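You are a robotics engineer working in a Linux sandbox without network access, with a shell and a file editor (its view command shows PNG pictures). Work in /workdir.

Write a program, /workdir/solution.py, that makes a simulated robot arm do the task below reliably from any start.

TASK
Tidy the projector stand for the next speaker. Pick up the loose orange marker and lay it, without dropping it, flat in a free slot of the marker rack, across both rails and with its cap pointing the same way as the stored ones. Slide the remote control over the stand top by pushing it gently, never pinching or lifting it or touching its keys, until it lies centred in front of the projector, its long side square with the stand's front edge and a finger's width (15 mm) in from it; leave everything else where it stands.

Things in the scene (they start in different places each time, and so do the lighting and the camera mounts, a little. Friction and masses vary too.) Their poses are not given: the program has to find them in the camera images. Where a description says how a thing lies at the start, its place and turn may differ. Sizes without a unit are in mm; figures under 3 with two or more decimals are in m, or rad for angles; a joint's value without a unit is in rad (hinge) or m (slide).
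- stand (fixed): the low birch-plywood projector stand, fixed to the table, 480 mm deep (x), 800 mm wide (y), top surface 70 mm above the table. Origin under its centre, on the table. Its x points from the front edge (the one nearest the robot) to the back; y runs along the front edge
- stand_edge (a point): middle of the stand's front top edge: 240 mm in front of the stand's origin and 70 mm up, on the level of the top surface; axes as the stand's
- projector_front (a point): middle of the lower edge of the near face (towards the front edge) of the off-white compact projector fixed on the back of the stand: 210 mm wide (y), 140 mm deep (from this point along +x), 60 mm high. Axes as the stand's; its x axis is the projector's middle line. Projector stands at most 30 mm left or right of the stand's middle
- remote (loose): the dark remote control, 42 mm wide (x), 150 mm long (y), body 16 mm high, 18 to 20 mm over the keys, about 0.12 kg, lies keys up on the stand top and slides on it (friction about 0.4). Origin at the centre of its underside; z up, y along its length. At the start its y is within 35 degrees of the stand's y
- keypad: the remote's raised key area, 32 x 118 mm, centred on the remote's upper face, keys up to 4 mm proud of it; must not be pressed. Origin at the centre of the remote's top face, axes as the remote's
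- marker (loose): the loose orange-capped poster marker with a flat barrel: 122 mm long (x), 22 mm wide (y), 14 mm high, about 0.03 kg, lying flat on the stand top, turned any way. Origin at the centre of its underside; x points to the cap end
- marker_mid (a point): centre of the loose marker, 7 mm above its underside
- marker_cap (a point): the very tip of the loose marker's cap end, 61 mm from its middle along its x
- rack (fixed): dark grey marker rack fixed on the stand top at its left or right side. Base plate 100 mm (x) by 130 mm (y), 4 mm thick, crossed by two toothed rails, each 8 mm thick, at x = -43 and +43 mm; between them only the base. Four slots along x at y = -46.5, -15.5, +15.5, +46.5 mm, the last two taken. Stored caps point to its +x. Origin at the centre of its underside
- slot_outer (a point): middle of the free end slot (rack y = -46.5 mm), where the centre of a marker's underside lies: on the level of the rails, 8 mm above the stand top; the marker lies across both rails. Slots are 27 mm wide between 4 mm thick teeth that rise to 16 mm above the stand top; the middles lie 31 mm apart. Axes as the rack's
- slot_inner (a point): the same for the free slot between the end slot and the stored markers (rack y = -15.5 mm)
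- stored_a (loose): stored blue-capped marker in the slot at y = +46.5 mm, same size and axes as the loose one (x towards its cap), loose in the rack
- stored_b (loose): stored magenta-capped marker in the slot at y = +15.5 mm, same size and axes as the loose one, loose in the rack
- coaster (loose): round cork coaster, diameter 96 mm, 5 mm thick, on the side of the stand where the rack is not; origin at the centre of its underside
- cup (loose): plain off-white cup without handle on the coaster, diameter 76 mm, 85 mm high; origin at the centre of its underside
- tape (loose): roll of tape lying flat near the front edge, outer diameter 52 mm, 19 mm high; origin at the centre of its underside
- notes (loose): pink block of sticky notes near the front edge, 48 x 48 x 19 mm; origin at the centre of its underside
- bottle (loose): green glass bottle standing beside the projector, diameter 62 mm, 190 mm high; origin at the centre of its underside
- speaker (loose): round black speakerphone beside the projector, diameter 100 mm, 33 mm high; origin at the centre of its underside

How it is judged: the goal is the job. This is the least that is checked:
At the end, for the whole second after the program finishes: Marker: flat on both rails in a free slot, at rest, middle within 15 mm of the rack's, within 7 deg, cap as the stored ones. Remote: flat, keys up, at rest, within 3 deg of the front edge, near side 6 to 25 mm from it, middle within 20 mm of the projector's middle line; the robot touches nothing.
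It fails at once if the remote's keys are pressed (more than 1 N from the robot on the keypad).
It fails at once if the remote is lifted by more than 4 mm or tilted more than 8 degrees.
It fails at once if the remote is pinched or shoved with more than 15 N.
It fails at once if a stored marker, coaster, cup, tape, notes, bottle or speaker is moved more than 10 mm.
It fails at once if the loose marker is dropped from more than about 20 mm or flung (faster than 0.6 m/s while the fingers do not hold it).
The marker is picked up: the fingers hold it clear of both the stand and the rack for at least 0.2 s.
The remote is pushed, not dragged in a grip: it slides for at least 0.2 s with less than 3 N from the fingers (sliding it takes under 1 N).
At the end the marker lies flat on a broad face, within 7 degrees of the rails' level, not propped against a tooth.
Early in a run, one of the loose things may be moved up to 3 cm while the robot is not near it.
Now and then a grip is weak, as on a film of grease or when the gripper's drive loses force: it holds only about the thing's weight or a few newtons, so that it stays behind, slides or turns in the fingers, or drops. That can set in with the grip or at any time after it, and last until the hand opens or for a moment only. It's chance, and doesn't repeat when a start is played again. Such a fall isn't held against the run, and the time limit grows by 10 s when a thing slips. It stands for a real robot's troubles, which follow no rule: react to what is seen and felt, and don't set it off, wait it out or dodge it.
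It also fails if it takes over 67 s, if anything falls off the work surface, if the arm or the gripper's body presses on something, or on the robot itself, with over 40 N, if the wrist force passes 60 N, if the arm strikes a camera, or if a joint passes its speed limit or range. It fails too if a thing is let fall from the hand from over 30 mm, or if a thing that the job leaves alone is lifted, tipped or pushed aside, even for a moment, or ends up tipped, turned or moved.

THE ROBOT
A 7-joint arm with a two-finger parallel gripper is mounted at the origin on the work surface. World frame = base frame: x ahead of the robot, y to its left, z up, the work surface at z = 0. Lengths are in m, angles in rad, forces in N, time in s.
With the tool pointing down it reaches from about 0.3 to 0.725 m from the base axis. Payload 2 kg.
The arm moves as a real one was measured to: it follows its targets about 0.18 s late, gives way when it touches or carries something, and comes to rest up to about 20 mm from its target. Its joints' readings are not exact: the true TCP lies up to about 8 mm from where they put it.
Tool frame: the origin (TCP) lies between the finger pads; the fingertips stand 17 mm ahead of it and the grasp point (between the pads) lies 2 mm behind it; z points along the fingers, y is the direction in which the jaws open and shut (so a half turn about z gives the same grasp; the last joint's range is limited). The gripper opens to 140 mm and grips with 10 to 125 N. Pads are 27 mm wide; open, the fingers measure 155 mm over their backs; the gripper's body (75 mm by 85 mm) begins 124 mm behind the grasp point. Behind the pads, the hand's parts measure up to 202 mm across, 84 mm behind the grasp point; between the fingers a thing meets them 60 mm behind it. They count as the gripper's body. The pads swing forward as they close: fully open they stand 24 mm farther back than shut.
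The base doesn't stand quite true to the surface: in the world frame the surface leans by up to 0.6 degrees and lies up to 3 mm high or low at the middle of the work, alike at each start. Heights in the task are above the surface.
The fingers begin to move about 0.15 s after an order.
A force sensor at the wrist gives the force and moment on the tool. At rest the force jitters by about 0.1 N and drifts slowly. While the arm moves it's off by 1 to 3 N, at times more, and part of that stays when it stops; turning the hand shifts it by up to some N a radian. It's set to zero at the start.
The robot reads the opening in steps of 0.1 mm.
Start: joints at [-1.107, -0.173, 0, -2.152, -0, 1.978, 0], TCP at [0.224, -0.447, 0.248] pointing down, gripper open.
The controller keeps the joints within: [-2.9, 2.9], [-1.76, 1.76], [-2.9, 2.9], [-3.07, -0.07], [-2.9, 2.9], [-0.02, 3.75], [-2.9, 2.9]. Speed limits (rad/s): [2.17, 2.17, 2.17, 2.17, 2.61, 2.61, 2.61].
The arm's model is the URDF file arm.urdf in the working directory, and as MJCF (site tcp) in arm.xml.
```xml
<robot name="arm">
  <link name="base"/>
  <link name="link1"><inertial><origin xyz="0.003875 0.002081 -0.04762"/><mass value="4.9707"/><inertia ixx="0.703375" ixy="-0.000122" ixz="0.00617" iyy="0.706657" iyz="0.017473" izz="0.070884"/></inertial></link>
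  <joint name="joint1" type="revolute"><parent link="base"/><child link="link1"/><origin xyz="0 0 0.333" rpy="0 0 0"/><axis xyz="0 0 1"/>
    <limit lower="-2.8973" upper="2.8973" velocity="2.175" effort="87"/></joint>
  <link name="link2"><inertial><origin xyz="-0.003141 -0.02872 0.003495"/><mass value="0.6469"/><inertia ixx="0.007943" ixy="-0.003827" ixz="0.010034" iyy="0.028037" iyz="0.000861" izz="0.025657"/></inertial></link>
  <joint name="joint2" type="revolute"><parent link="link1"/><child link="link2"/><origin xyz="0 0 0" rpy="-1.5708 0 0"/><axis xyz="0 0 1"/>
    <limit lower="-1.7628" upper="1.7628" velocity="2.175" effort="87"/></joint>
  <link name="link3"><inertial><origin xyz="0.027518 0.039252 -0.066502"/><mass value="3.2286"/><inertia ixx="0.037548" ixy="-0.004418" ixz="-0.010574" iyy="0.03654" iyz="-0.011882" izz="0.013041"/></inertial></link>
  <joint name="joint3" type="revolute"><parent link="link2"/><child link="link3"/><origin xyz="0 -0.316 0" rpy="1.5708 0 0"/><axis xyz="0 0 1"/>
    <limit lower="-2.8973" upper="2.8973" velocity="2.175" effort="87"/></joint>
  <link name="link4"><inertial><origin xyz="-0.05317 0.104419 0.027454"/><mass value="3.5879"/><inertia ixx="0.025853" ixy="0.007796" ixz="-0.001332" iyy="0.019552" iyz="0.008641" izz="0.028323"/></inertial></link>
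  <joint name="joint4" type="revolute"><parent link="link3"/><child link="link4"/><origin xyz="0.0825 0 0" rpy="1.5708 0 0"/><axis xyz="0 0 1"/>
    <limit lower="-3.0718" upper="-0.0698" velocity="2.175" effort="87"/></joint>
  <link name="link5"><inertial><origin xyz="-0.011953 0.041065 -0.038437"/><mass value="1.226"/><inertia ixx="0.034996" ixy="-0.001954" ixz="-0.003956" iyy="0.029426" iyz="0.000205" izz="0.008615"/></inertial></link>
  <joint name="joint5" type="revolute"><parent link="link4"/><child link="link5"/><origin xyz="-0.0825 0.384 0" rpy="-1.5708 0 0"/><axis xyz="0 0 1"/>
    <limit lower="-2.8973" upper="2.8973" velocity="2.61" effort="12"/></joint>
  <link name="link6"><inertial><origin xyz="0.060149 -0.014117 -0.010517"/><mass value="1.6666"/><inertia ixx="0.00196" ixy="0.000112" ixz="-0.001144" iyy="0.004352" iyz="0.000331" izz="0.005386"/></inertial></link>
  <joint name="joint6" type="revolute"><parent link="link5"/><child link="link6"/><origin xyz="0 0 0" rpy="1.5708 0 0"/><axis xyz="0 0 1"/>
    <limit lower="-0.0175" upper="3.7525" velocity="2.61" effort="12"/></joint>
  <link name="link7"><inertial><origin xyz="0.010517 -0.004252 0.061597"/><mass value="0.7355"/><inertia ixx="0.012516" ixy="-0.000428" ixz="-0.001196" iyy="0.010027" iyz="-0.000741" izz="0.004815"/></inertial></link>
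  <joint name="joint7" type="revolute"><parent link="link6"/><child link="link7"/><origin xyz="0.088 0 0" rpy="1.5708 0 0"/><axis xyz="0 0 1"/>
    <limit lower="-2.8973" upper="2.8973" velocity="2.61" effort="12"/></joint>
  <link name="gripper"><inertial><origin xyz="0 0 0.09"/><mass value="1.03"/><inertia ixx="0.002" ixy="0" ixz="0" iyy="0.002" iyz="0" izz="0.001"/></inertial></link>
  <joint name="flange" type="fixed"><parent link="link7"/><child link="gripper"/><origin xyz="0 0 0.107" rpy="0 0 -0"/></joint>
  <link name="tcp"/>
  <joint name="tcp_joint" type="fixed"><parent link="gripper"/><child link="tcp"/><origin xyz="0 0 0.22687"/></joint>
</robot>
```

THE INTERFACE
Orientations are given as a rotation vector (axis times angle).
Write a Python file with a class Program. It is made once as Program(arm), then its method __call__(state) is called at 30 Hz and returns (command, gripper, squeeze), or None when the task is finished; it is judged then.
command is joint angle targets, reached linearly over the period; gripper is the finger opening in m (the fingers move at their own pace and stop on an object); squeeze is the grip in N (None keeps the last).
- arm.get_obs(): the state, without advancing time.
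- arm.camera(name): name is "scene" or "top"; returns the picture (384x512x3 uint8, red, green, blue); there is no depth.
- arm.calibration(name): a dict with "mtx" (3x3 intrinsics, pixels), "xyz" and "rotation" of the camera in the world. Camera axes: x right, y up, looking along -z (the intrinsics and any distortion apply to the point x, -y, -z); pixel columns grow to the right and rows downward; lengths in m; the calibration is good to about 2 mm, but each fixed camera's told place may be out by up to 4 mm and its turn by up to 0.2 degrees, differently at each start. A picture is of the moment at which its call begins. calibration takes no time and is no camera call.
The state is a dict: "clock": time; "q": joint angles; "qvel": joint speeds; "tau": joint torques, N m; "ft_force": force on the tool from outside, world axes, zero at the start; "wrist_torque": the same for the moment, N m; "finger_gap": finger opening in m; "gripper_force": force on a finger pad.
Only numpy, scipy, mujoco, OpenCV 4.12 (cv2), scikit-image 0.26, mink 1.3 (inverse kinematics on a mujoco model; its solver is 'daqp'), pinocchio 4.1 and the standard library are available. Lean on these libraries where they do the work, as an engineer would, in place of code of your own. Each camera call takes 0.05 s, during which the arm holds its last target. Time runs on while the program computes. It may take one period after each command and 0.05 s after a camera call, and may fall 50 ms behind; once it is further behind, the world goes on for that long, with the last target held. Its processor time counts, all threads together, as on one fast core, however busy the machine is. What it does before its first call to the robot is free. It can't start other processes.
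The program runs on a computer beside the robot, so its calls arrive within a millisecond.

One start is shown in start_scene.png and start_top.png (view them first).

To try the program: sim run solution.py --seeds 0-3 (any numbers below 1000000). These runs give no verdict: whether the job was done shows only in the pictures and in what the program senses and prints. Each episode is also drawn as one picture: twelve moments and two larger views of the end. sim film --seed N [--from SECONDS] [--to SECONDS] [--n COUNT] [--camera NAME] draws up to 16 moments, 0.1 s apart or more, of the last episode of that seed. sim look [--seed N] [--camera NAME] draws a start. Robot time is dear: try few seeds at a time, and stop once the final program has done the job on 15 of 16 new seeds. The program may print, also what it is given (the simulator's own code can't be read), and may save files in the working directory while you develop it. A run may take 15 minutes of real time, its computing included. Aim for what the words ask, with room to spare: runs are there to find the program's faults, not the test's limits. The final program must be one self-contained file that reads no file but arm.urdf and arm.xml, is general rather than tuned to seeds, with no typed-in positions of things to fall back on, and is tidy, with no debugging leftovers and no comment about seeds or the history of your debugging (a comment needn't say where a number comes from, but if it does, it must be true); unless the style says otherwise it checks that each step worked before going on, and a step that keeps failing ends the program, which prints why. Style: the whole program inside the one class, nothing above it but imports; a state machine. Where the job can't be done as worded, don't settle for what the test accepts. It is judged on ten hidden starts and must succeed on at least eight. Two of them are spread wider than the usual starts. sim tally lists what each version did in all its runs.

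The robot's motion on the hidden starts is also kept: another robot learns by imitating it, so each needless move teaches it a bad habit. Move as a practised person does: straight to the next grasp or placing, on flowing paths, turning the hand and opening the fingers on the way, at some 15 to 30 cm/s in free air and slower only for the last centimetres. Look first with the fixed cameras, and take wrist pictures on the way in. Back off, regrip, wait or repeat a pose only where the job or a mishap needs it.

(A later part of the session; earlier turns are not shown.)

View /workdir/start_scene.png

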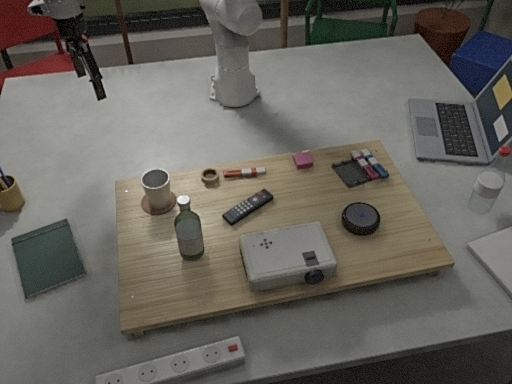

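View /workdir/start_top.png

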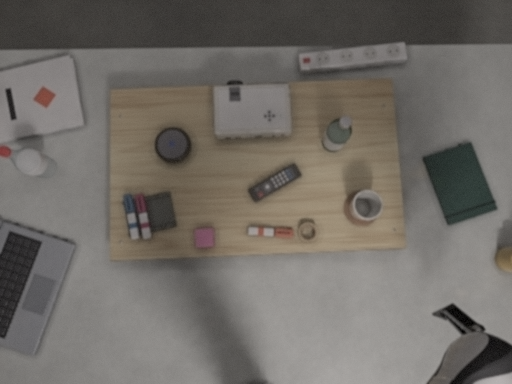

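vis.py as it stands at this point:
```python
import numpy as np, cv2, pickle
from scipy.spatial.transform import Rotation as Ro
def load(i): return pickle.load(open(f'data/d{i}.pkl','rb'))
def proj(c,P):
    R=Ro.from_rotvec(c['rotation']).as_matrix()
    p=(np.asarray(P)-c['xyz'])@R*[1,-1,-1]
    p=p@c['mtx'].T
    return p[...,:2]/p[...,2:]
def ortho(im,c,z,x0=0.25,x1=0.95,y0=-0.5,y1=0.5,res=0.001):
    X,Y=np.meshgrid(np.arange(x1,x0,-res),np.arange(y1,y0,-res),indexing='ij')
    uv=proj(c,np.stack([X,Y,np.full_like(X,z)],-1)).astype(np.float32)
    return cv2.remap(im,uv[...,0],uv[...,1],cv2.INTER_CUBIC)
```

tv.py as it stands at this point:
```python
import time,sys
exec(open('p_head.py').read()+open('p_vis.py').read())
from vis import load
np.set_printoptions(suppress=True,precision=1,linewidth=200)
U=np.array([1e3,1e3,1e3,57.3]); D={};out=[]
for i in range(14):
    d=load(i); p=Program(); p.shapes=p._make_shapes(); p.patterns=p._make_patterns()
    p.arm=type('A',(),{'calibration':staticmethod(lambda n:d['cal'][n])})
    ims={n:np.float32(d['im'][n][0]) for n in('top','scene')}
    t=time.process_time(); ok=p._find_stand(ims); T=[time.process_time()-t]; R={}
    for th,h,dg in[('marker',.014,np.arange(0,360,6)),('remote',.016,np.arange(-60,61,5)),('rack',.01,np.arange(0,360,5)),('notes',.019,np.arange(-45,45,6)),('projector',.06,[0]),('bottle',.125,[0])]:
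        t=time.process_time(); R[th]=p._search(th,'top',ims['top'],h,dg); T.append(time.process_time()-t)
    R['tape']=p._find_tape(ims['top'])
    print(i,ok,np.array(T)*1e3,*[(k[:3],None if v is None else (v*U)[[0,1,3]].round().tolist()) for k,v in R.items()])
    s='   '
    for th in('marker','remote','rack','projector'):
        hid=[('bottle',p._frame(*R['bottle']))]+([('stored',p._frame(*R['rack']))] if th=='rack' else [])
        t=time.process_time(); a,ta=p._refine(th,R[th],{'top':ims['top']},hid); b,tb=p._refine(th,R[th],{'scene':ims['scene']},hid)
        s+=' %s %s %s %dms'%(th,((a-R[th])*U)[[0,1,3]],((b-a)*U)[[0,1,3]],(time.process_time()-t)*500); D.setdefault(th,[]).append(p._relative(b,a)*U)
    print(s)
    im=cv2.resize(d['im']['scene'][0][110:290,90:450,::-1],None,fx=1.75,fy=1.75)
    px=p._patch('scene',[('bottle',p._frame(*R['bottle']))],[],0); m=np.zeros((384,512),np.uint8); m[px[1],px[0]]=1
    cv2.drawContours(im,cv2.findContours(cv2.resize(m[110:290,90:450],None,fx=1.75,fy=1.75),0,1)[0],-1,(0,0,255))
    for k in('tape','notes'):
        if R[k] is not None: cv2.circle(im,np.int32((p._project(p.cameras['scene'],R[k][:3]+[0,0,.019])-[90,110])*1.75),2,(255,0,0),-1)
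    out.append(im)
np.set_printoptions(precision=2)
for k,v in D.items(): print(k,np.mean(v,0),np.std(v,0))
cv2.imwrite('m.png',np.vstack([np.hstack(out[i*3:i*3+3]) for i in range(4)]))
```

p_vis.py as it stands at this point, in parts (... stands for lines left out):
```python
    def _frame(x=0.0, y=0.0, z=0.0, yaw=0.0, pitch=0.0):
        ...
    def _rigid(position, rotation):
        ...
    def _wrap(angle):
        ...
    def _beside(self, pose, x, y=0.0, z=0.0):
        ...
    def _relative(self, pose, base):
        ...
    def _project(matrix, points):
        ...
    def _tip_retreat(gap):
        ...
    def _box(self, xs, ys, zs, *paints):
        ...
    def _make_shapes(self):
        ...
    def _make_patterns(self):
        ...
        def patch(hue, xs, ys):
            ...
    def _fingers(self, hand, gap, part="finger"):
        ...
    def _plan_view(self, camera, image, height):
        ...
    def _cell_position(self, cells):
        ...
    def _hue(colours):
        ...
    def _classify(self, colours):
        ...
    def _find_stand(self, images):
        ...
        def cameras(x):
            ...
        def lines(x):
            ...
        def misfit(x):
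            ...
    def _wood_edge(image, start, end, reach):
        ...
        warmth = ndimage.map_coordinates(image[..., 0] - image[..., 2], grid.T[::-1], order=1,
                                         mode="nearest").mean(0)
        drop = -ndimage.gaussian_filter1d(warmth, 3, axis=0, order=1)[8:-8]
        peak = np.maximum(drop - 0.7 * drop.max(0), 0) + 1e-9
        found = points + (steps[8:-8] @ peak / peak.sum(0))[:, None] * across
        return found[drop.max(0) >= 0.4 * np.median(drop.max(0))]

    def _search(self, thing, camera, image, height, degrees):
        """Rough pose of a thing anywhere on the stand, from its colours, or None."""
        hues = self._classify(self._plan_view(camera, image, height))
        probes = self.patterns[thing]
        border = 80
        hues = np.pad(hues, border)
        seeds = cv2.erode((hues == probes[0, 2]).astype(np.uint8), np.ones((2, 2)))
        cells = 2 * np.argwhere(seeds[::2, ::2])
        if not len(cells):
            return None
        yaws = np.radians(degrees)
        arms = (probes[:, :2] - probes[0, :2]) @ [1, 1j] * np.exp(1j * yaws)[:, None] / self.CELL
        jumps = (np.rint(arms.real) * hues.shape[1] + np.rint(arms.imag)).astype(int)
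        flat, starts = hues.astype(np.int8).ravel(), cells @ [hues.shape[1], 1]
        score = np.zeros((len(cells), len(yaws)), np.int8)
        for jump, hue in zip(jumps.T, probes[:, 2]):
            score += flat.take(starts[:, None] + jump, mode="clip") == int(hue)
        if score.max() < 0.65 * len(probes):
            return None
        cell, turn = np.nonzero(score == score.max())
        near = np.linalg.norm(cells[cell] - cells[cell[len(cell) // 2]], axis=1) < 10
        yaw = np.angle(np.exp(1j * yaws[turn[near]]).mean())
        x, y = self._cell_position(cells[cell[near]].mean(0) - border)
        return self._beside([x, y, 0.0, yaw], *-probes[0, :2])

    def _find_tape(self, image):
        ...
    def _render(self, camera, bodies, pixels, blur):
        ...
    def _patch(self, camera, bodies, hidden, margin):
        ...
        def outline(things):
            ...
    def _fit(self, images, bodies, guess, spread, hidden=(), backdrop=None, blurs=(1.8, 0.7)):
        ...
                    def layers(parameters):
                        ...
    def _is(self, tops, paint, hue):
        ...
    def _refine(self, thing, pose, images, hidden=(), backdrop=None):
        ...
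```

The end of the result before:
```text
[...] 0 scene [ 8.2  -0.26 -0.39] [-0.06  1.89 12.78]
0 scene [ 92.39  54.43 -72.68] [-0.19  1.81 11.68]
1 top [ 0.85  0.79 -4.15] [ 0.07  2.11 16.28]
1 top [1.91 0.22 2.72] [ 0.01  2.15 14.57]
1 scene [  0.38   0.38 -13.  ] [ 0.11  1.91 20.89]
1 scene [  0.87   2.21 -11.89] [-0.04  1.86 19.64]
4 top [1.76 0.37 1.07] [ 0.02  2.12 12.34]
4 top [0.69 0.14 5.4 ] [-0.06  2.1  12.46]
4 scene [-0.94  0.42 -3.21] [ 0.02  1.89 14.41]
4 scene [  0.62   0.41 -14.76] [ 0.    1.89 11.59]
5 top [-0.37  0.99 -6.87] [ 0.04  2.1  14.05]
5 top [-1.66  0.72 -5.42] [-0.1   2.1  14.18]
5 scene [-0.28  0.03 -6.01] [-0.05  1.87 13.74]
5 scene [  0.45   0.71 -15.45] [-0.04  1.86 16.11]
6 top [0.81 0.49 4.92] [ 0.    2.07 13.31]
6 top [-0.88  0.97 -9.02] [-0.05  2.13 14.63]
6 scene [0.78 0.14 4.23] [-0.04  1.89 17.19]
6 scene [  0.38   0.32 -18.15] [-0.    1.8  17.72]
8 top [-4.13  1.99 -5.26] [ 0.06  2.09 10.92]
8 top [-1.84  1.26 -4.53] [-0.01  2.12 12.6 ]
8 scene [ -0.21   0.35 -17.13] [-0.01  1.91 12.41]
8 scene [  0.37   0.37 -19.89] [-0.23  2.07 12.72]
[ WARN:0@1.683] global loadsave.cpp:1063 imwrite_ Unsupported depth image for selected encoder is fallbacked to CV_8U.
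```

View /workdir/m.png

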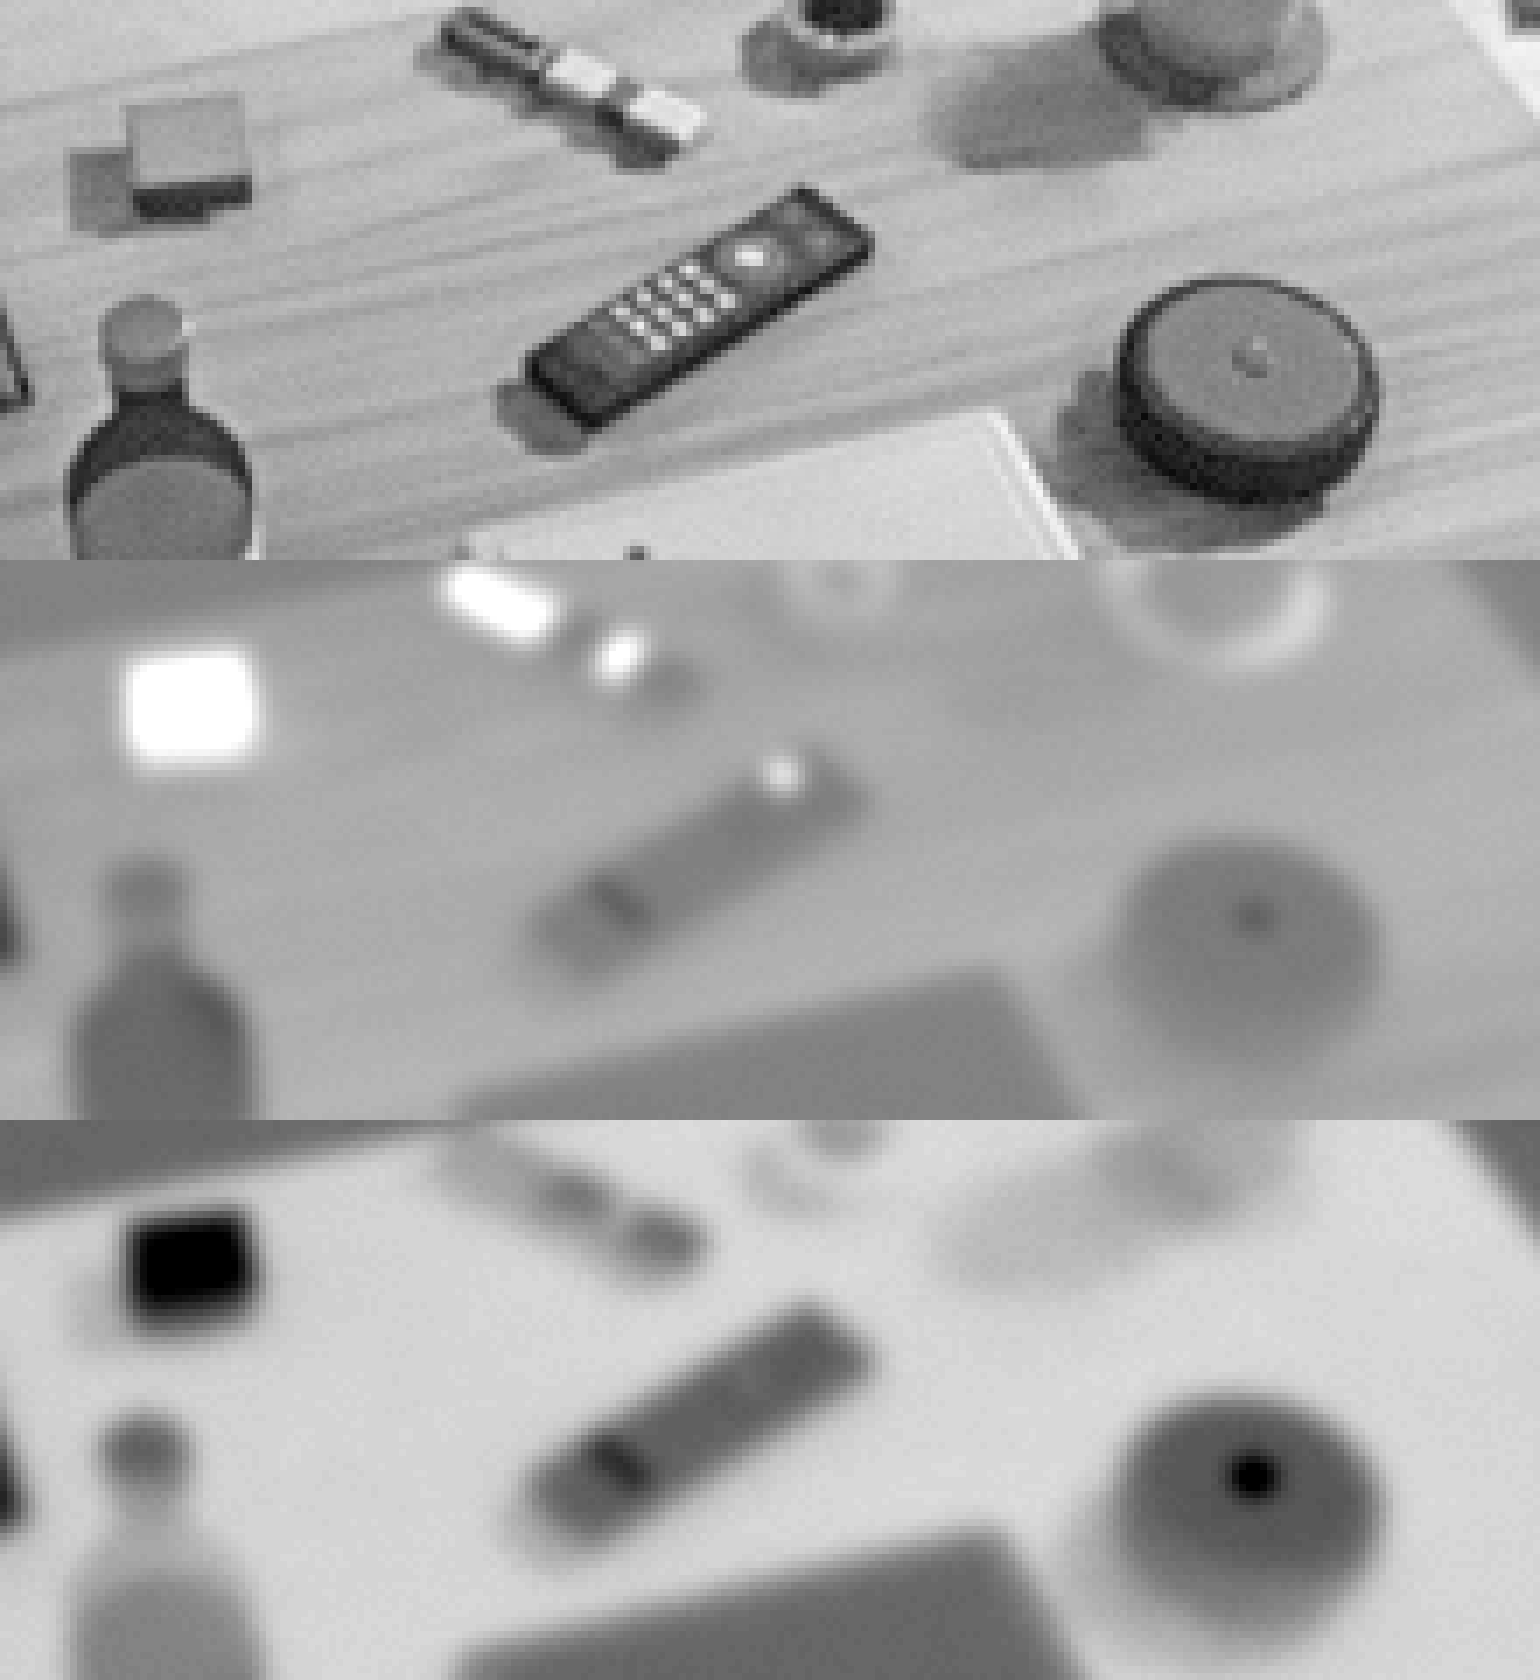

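```bash
cd /workdir; python - <<'E'
s=open('p_vis.py').read()
a=s.index('    def _fit('); b=s.index('    def _is(')
s=s[:a]+'''    def _fit(self, images, bodies, guess, spread, hidden=(), backdrop=None):
        """Adjusts the parameters of bodies(parameters) until their drawing matches the pictures.

        The cameras blur colour more than brightness, so a coarse pass in colour comes first and a
        fine one in brightness second. The colours of faces and background are solved for at each
        step. The guess holds with the given spread. Returns the parameters and the colour of
        each paint's top face.
        """
        guess, spread = np.array(guess, float), np.array(spread, float)
        x, tops = guess.copy(), {}
        for coarse, blur, rounds in ((True, self.COLOUR_BLUR, 6), (False, 0.7, 4)):
            views = []
            for camera, image in images.items():
                pixels = self._patch(camera, bodies(x), hidden, 6 if coarse else 2)
                if coarse:
                    pixels = pixels[:, (pixels[0] % 2 == 0) & (pixels[1] % 2 == 0)]
                if pixels.shape[1] < 30:
                    continue
                seen = self._sample(image, pixels, blur, coarse)
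                ground = np.ones((1, len(seen)))
                if backdrop is not None and camera == "scene":
                    ground = np.vstack([ground, self._sample(backdrop, pixels, blur, coarse).T / 30])
                views.append((camera, np.float32(pixels), seen, ground, np.ones(len(seen))))
            for _ in range(rounds):
                normal, slope = np.diag(spread ** -2), (guess - x) / spread ** 2
                for camera, pixels, seen, ground, weight in views:
                    width = np.hypot(blur, self.SHARPNESS[camera])

                    def layers(parameters):
                        cover, clear = self._render(camera, bodies(parameters), pixels, width)
                        return np.vstack([cover, ground * clear])

                    every = layers(x)
                    used = np.flatnonzero(np.abs(every).sum(1) > 0.5)
                    basis = every[used]
                    solve = np.linalg.solve((basis * weight) @ basis.T + 0.01 * np.eye(len(used)),
                                            basis * weight)
                    colours = solve @ seen
                    residual = seen - basis.T @ colours
                    size = (residual ** 2).sum(1)
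                    noise = np.median(size) + 0.5
                    weight[:] = 1 / (1 + size / (8 * noise))
                    change = np.array([(layers(x + step)[used] - basis).T @ colours / step.sum()
                                       for step in np.diag(np.full(len(x), 3e-4))])
                    change -= basis.T @ (solve @ change)
                    weighted = (change * weight[:, None]).reshape(len(x), -1) / (8 * noise)
                    normal += weighted @ change.reshape(len(x), -1).T
                    slope += weighted @ residual.ravel()
                    if coarse:
                        tops = {self.PAINTS[i // 5]: np.linalg.solve(self.UNSHADE, colour)
                                for i, colour in zip(used, colours)
                                if i % 5 == 0 and i < 5 * len(self.PAINTS)}
                step = np.linalg.solve(normal, slope)
                x += 1.3 * step
                if step @ normal @ step < 0.1:
                    break
        return x, tops

    def _sample(self, image, pixels, blur, in_colour):
        """The picture at these pixels: its blurred brightness, or that with its colour put back."""
        light = image @ np.float32([0.299, 0.587, 0.114])
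        at = pixels[1], pixels[0]
        soft = cv2.GaussianBlur(light, (0, 0), blur)[at][:, None]
        return (image[at] - light[at][:, None] + soft) @ self.UNSHADE if in_colour else soft

'''+s[b:]
open('p_vis.py','w').write(s)
s=open('p_head.py').read()
s=s.replace('''    CELL =''','''    COLOUR_BLUR = 1.85                      # further blur of the pictures' colour, in pixels
    WOOD = np.array([0.65, 0.58, 0.49])
    UNSHADE = np.eye(3) - 0.75 * np.outer(WOOD, WOOD)  # plays down shadows on the wood
    CELL =''');open('p_head.py','w').write(s)
s=open('tv.py').read()
s=s.replace("('marker','remote','rack','projector')","('marker','remote','rack')").replace("'bottle',.125","'bottle',.09")
open('tv.py','w').write(s)
E
export OMP_NUM_THREADS=1 OPENBLAS_NUM_THREADS=1; python tv.py
```

View /workdir/m.png

```text
0 True [91.2  9.2 16.  11.1 10.1  9.1 10.2] ('mar', [-174.0, -21.0, -50.0]) ('rem', [-45.0, 17.0, 23.0]) ('rac', [-105.0, 285.0, -15.0]) ('not', [-180.0, 142.0, 3.0]) ('pro', [88.0, 24.0, 0.0]) ('bot', [-110.0, -284.0, 0.0]) ('tap', [-178.0, -140.0, 0.0])
    marker [-0.6 -0.5  3. ] [3.9 2.2 1.8] 16ms remote [ 3.  -1.7  0.2] [ 5.2 -0.1  0.3] 19ms rack [-1.5 -2.6  1.6] [ 0.  -1.1  0.1] 21ms
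1 True [88.8 10.2 14.3 10.6 10.   9.2  8.9] ('mar', [-173.0, 23.0, -142.0]) ('rem', [-40.0, 32.0, 20.0]) ('rac', [-119.0, -287.0, 0.0]) ('not', [-176.0, -139.0, -9.0]) ('pro', [86.0, -4.0, 0.0]) ('bot', [-121.0, 291.0, 0.0]) ('tap', [-170.0, 142.0, 0.0])
    marker [ 0.1 -1.   6.5] [ 0.8 -1.6 -5.5] 15ms remote [ 2.8 -3.5  2.3] [ 4.4 -0.1  0.2] 18ms rack [ 0.5 -5.1  0.7] [ 2.3 -0.7 -0.3] 23ms
2 True [87.8  9.1 11.9  7.2  6.8  7.7  7.7] ('mar', [-175.0, -3.0, -131.0]) ('rem', [-36.0, -32.0, -30.0]) ('rac', [-123.0, 294.0, -10.0]) ('not', [-196.0, 136.0, 3.0]) ('pro', [91.0, 13.0, 0.0]) ('bot', [-115.0, -283.0, 0.0]) ('tap', None)
    marker [0.6 0.4 1. ] [ 1.1  0.3 -2. ] 13ms remote [-1.  -1.6 -1.8] [-0.6  1.1 -0.5] 17ms rack [ 1.8 -3.  -0.3] [ 0.8 -0.9  0.2] 21ms
3 True [78.8  6.5  7.8  4.4  6.   6.5  7. ] ('mar', [-177.0, -27.0, 34.0]) ('rem', [-28.0, -45.0, -8.0]) ('rac', [-122.0, 293.0, -0.0]) ('not', [-171.0, -143.0, -9.0]) ('pro', [86.0, -4.0, 0.0]) ('bot', [-107.0, -290.0, 0.0]) ('tap', [-178.0, 140.0, 0.0])
    marker [-0.3  0.2 -0.2] [ 0.8 -1.   0.5] 13ms remote [ 0.6 -1.7  1. ] [ 1.3 -0.5  1.9] 20ms rack [ 1.3 -5.   1.2] [ 0.6 -0.7 -0.6] 28ms
4 True [91.7  8.8 11.6  7.   6.3  6.8  6.4] ('mar', [-174.0, -38.0, 122.0]) ('rem', [-44.0, 55.0, -8.0]) ('rac', [-111.0, -279.0, -5.0]) ('not', [-180.0, -140.0, 9.0]) ('pro', [92.0, -8.0, 0.0]) ('bot', [-116.0, 290.0, 0.0]) ('tap', None)
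    marker [-0.5  0.2 -1.9] [ 0.1 -0.4  1.8] 12ms remote [ 0.3 -0.2 -0.2] [ 5.1 -0.1 -0.7] 20ms rack [ 0.1 -7.7  3.7] [ 0.7 -0.7  0.3] 25ms
5 True [100.    7.3  15.3   5.2   4.6   4.6   5.1] ('mar', [-181.0, 29.0, -88.0]) ('rem', [-38.0, -30.0, 30.0]) ('rac', [-123.0, 300.0, -8.0]) ('not', [-196.0, 140.0, 12.0]) ('pro', [82.0, -6.0, 0.0]) ('bot', [-118.0, -281.0, 0.0]) ('tap', [-188.0, -142.0, 0.0])
    marker [-0.9  0.   2. ] [ 5.3 -2.2 -1.6] 15ms remote [ 1.2 -2.3 -0.1] [ 4.4 -0.1  0.1] 18ms rack [ 2.9 -8.8 -0.5] [-2.6  3.5  0.9] 24ms
6 True [82.2  8.5 15.2  7.9  6.8  7.5  6.9] ('mar', [-181.0, 16.0, -80.0]) ('rem', [-50.0, -30.0, -2.0]) ('rac', [-141.0, 301.0, 11.0]) ('not', [-184.0, 140.0, 15.0]) ('pro', [93.0, 6.0, 0.0]) ('bot', [-112.0, -290.0, 0.0]) ('tap', [-174.0, -140.0, 0.0])
    marker [-2.7 -0.7 -0.6] [4.5 0.2 0.9] 17ms remote [ 1.8 -1.3 -2.3] [ 4.4 -0.  -0.2] 18ms rack [ 7.3 -3.  -2.3] [-0.6 -3.2  0.4] 37ms
7 True [112.7  10.8  18.4   8.9   8.4   8.2   8.4] ('mar', [-177.0, 8.0, 68.0]) ('rem', [-48.0, 6.0, 25.0]) ('rac', [-115.0, -281.0, -5.0]) ('not', [-185.0, 140.0, 4.0]) ('pro', [84.0, 20.0, 0.0]) ('bot', [-124.0, 285.0, 0.0]) ('tap', None)
    marker [-1.6 -0.3 -0.5] [1.6 0.8 1.5] 16ms remote [ 0.6 -1.1  0.8] [4.4 1.9 0.1] 21ms rack [ 2.2 -6.9 -1.5] [-1.6 -0.2  0.5] 29ms
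8 True [117.   11.   17.9   8.6   6.2   6.1   6.9] ('mar', [-178.0, -0.0, -178.0]) ('rem', [-30.0, -20.0, -18.0]) ('rac', [-131.0, 288.0, -10.0]) ('not', [-184.0, 142.0, -6.0]) ('pro', [88.0, -8.0, 0.0]) ('bot', [-121.0, -289.0, 0.0]) ('tap', [-190.0, -146.0, 0.0])
    marker [ 1.  -0.6 -0.6] [ 0.9  1.  -0.3] 15ms remote [ 0.4 -3.4  2.7] [ 4.1 -0.   1.2] 22ms rack [ 0.1 -4.4  3.4] [ 3.  -2.1 -0.9] 34ms
9 True [113.1   8.5  15.2   7.5   7.6   8.1   7. ] ('mar', [-179.0, -28.0, 172.0]) ('rem', [-43.0, -36.0, 6.0]) ('rac', [-138.0, 297.0, -13.0]) ('not', [-176.0, -144.0, -9.0]) ('pro', [88.0, 24.0, 0.0]) ('bot', [-125.0, -285.0, 0.0]) ('tap', [-198.0, 140.0, 0.0])
    marker [ 0.3  1.1 -0.5] [ 0.4 -1.1  1.1] 16ms remote [ 1.9 -1.4  0.4] [ 3.  -0.7 -0.4] 27ms rack [-1.3 -2.9  1. ] [ 0.9 -2.7 -0.6] 26ms
10 True [114.   10.8  11.6   7.3   6.8   6.8   7.2] ('mar', [-179.0, 21.0, -140.0]) ('rem', [-36.0, -16.0, -25.0]) ('rac', [-119.0, -280.0, -10.0]) ('not', [-180.0, 136.0, -9.0]) ('pro', [88.0, -22.0, 0.0]) ('bot', [-108.0, 292.0, 0.0]) ('tap', None)
    marker [0.4 0.5 0.2] [ 1.2  1.5 -2.7] 16ms remote [ 1.4  0.8 -0.9] [ 1.9  2.  -0.6] 22ms rack [ 0.8 -4.7  4.4] [ 2.5 -0.4  0.8] 34ms
11 True [103.3   7.5  11.7   6.8   6.7   6.4   6.4] ('mar', [-176.0, 16.0, -59.0]) ('rem', [-42.0, -58.0, 36.0]) ('rac', [-111.0, -280.0, -2.0]) ('not', [-172.0, -140.0, 3.0]) ('pro', [86.0, 24.0, 0.0]) ('bot', [-109.0, 285.0, 0.0]) ('tap', [-196.0, 140.0, 0.0])
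    marker [-1.4 -0.3 -0. ] [-0.7  0.7 -0.8] 15ms remote [ 1.  -0.3 -1.9] [-0.7  0.8 -0.7] 22ms rack [-1.9 -6.   2.6] [ 1.3 -0.7 -0.4] 26ms
12 True [98.4 10.1 12.4  7.3  6.9  6.4  6.6] ('mar', [-174.0, -17.0, -90.0]) ('rem', [-34.0, 28.0, 3.0]) ('rac', [-111.0, -278.0, 0.0]) ('not', [-193.0, -145.0, -6.0]) ('pro', [84.0, -16.0, 0.0]) ('bot', [-125.0, 283.0, 0.0]) ('tap', [-194.0, 144.0, 0.0])
    marker [ 1.2 -0.2  2.9] [ 4.8 -1.7 -2.8] 14ms remote [ 1.3 -4.3  1.9] [ 4.6 -1.7 -0.5] 20ms rack [ 0.5 -5.8  0.1] [ 4.3 -0.8  0.1] 28ms
13 True [98.   9.2 13.3  7.5  6.9  7.   6.7] ('mar', [-172.0, 30.0, 25.0]) ('rem', [-32.0, 28.0, 30.0]) ('rac', [-114.0, -276.0, 10.0]) ('not', [-181.0, -140.0, 9.0]) ('pro', [82.0, 26.0, 0.0]) ('bot', [-131.0, 280.0, 0.0]) ('tap', [-196.0, 138.0, 0.0])
    marker [ 0.1 -1.5 -0.7] [-1.2  0.8  0.1] 14ms remote [ 1.7  0.6 -0.7] [0.8 2.6 0.3] 21ms rack [ 2.2 -8.3 -1.1] [ 1.1 -0.2 -0.1] 23ms
marker [ 0.14  1.39  0.   -0.57] [1.24 2.25 0.   2.05]
remote [ 2.92 -0.12  0.    0.05] [1.93 1.5  0.   0.72]
rack [ 0.91 -0.75  0.    0.01] [1.86 1.34 0.   0.53]
```

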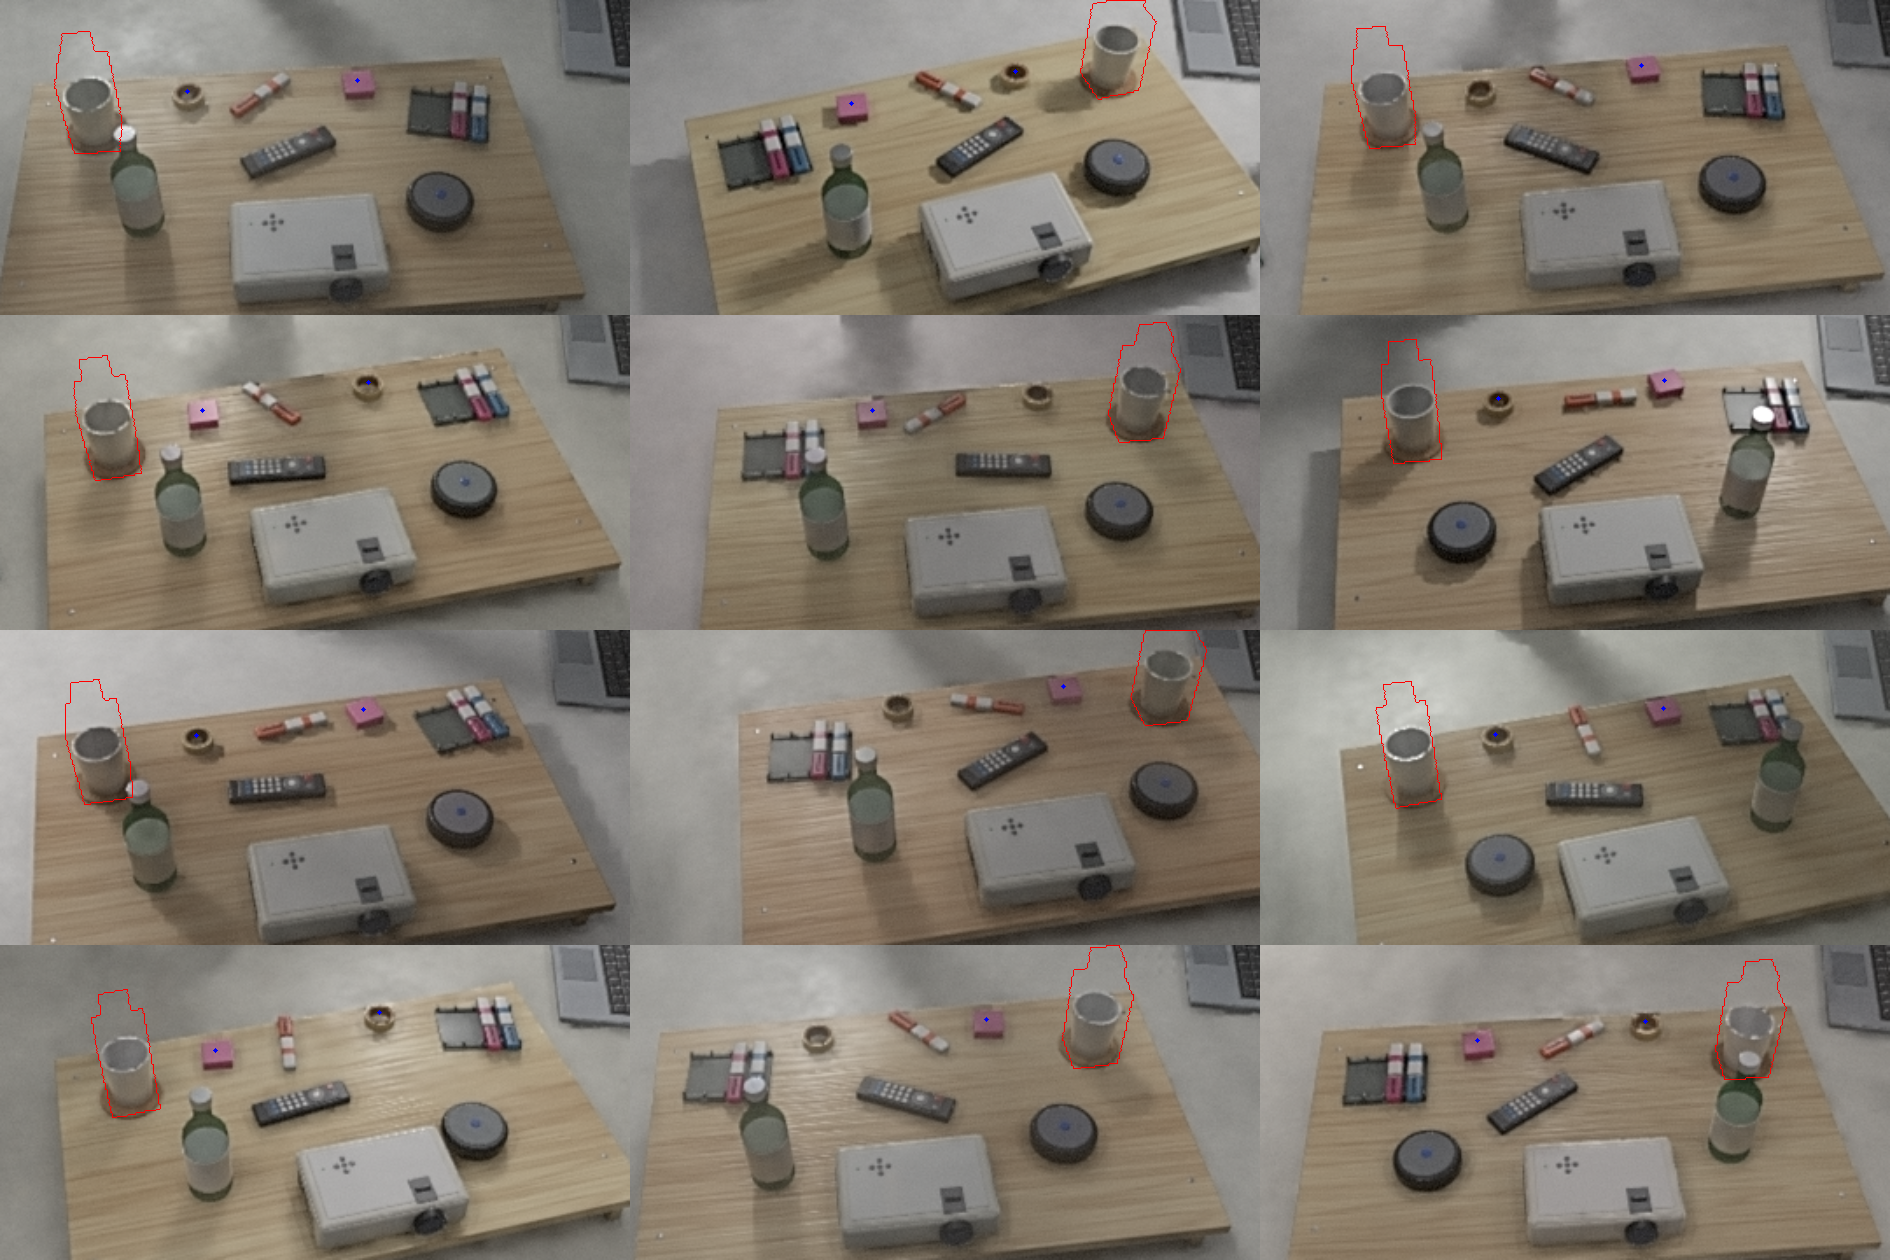

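```bash
cd /workdir; python - <<'E'
s=open('p_vis.py').read()
s=s.replace('''def _search(self, thing, camera, image, height, degrees):
        """Rough pose of a thing anywhere on the stand, from its colours, or None."""
        hues = self._classify(self._plan_view(camera, image, height))
''','''def _search(self, thing, camera, image, height, degrees, behind=-1.0):
        """Rough pose of a thing on the stand (behind a given x) from its colours, or None."""
        hues = self._classify(self._plan_view(camera, image, height))
''').replace('''seeds[::2, ::2])
''','''seeds[::2, ::2])
        cells = cells[self._cell_position(cells - border)[:, 0] > behind]
''')
open('p_vis.py','w').write(s)
s=open('tv.py').read()
s=s.replace("h,dg); T","h,dg,0 if th=='bottle' else -1); T");open('tv.py','w').write(s)
E
cat > ov.py <<'E'
import cv2,numpy as np
def overlay(p,cam,im,bodies,hidden=(),k=7,w=72,h=60):
    px=p._patch(cam,bodies,[],0); c=np.int32([(px[0].min()+px[0].max()-w)/2,(px[1].min()+px[1].max()-h)/2]).clip(0,[511-w,383-h])
    o=cv2.convertScaleAbs(cv2.resize(im[c[1]:c[1]+h,c[0]:c[0]+w,::-1],None,fx=k,fy=k,interpolation=cv2.INTER_CUBIC),alpha=1.4)
    for bs,col in((bodies,(0,255,0)),(hidden,(255,120,0))):
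      for sh,fr in bs:
        for quads,_ in p.shapes[sh]:
            for q in (p._project(p.cameras[cam]@fr,quads)-c+.5)*k-.5:
                e=q[1]-q[0];f=q[2]-q[1]
                if e[0]*f[1]-e[1]*f[0]<0: cv2.polylines(o,[np.int32(q*16)],True,col,1,cv2.LINE_AA,4)
    return o
E
cat > tv4.py <<'E'
exec(open('p_head.py').read()+open('p_vis.py').read())
from vis import load; from ov import overlay
out=[]
for i in (0,1,5,6,12):
    d=load(i); p=Program(); p.shapes=p._make_shapes(); p.patterns=p._make_patterns(); p.arm=type('A',(),{'calibration':staticmethod(lambda n:d['cal'][n])})
    ims={n:np.float32(d['im'][n][0]) for n in('top','scene')}; p._find_stand(ims); row=[]
    B=p._search('bottle','top',ims['top'],.09,[0],0)
    for th,h,dg in[('marker',.014,np.arange(0,360,6)),('remote',.016,np.arange(-60,61,5)),('rack',.01,np.arange(0,360,5))]:
        R=p._search(th,'top',ims['top'],h,dg); hid=[('bottle',p._frame(*B))]+([('stored',p._frame(*R))] if th=='rack' else [])
        for n in ims:
            a,_=p._refine(th,R,{n:ims[n]},hid); row.append(overlay(p,n,ims[n],[(th,p._frame(*a))],hid,k=6,w=56 if th!='remote' else 66,h=52))
    out.append(np.hstack(row))
cv2.imwrite('m.png',np.vstack(out))
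E
python tv4.py
```

View /workdir/m.png

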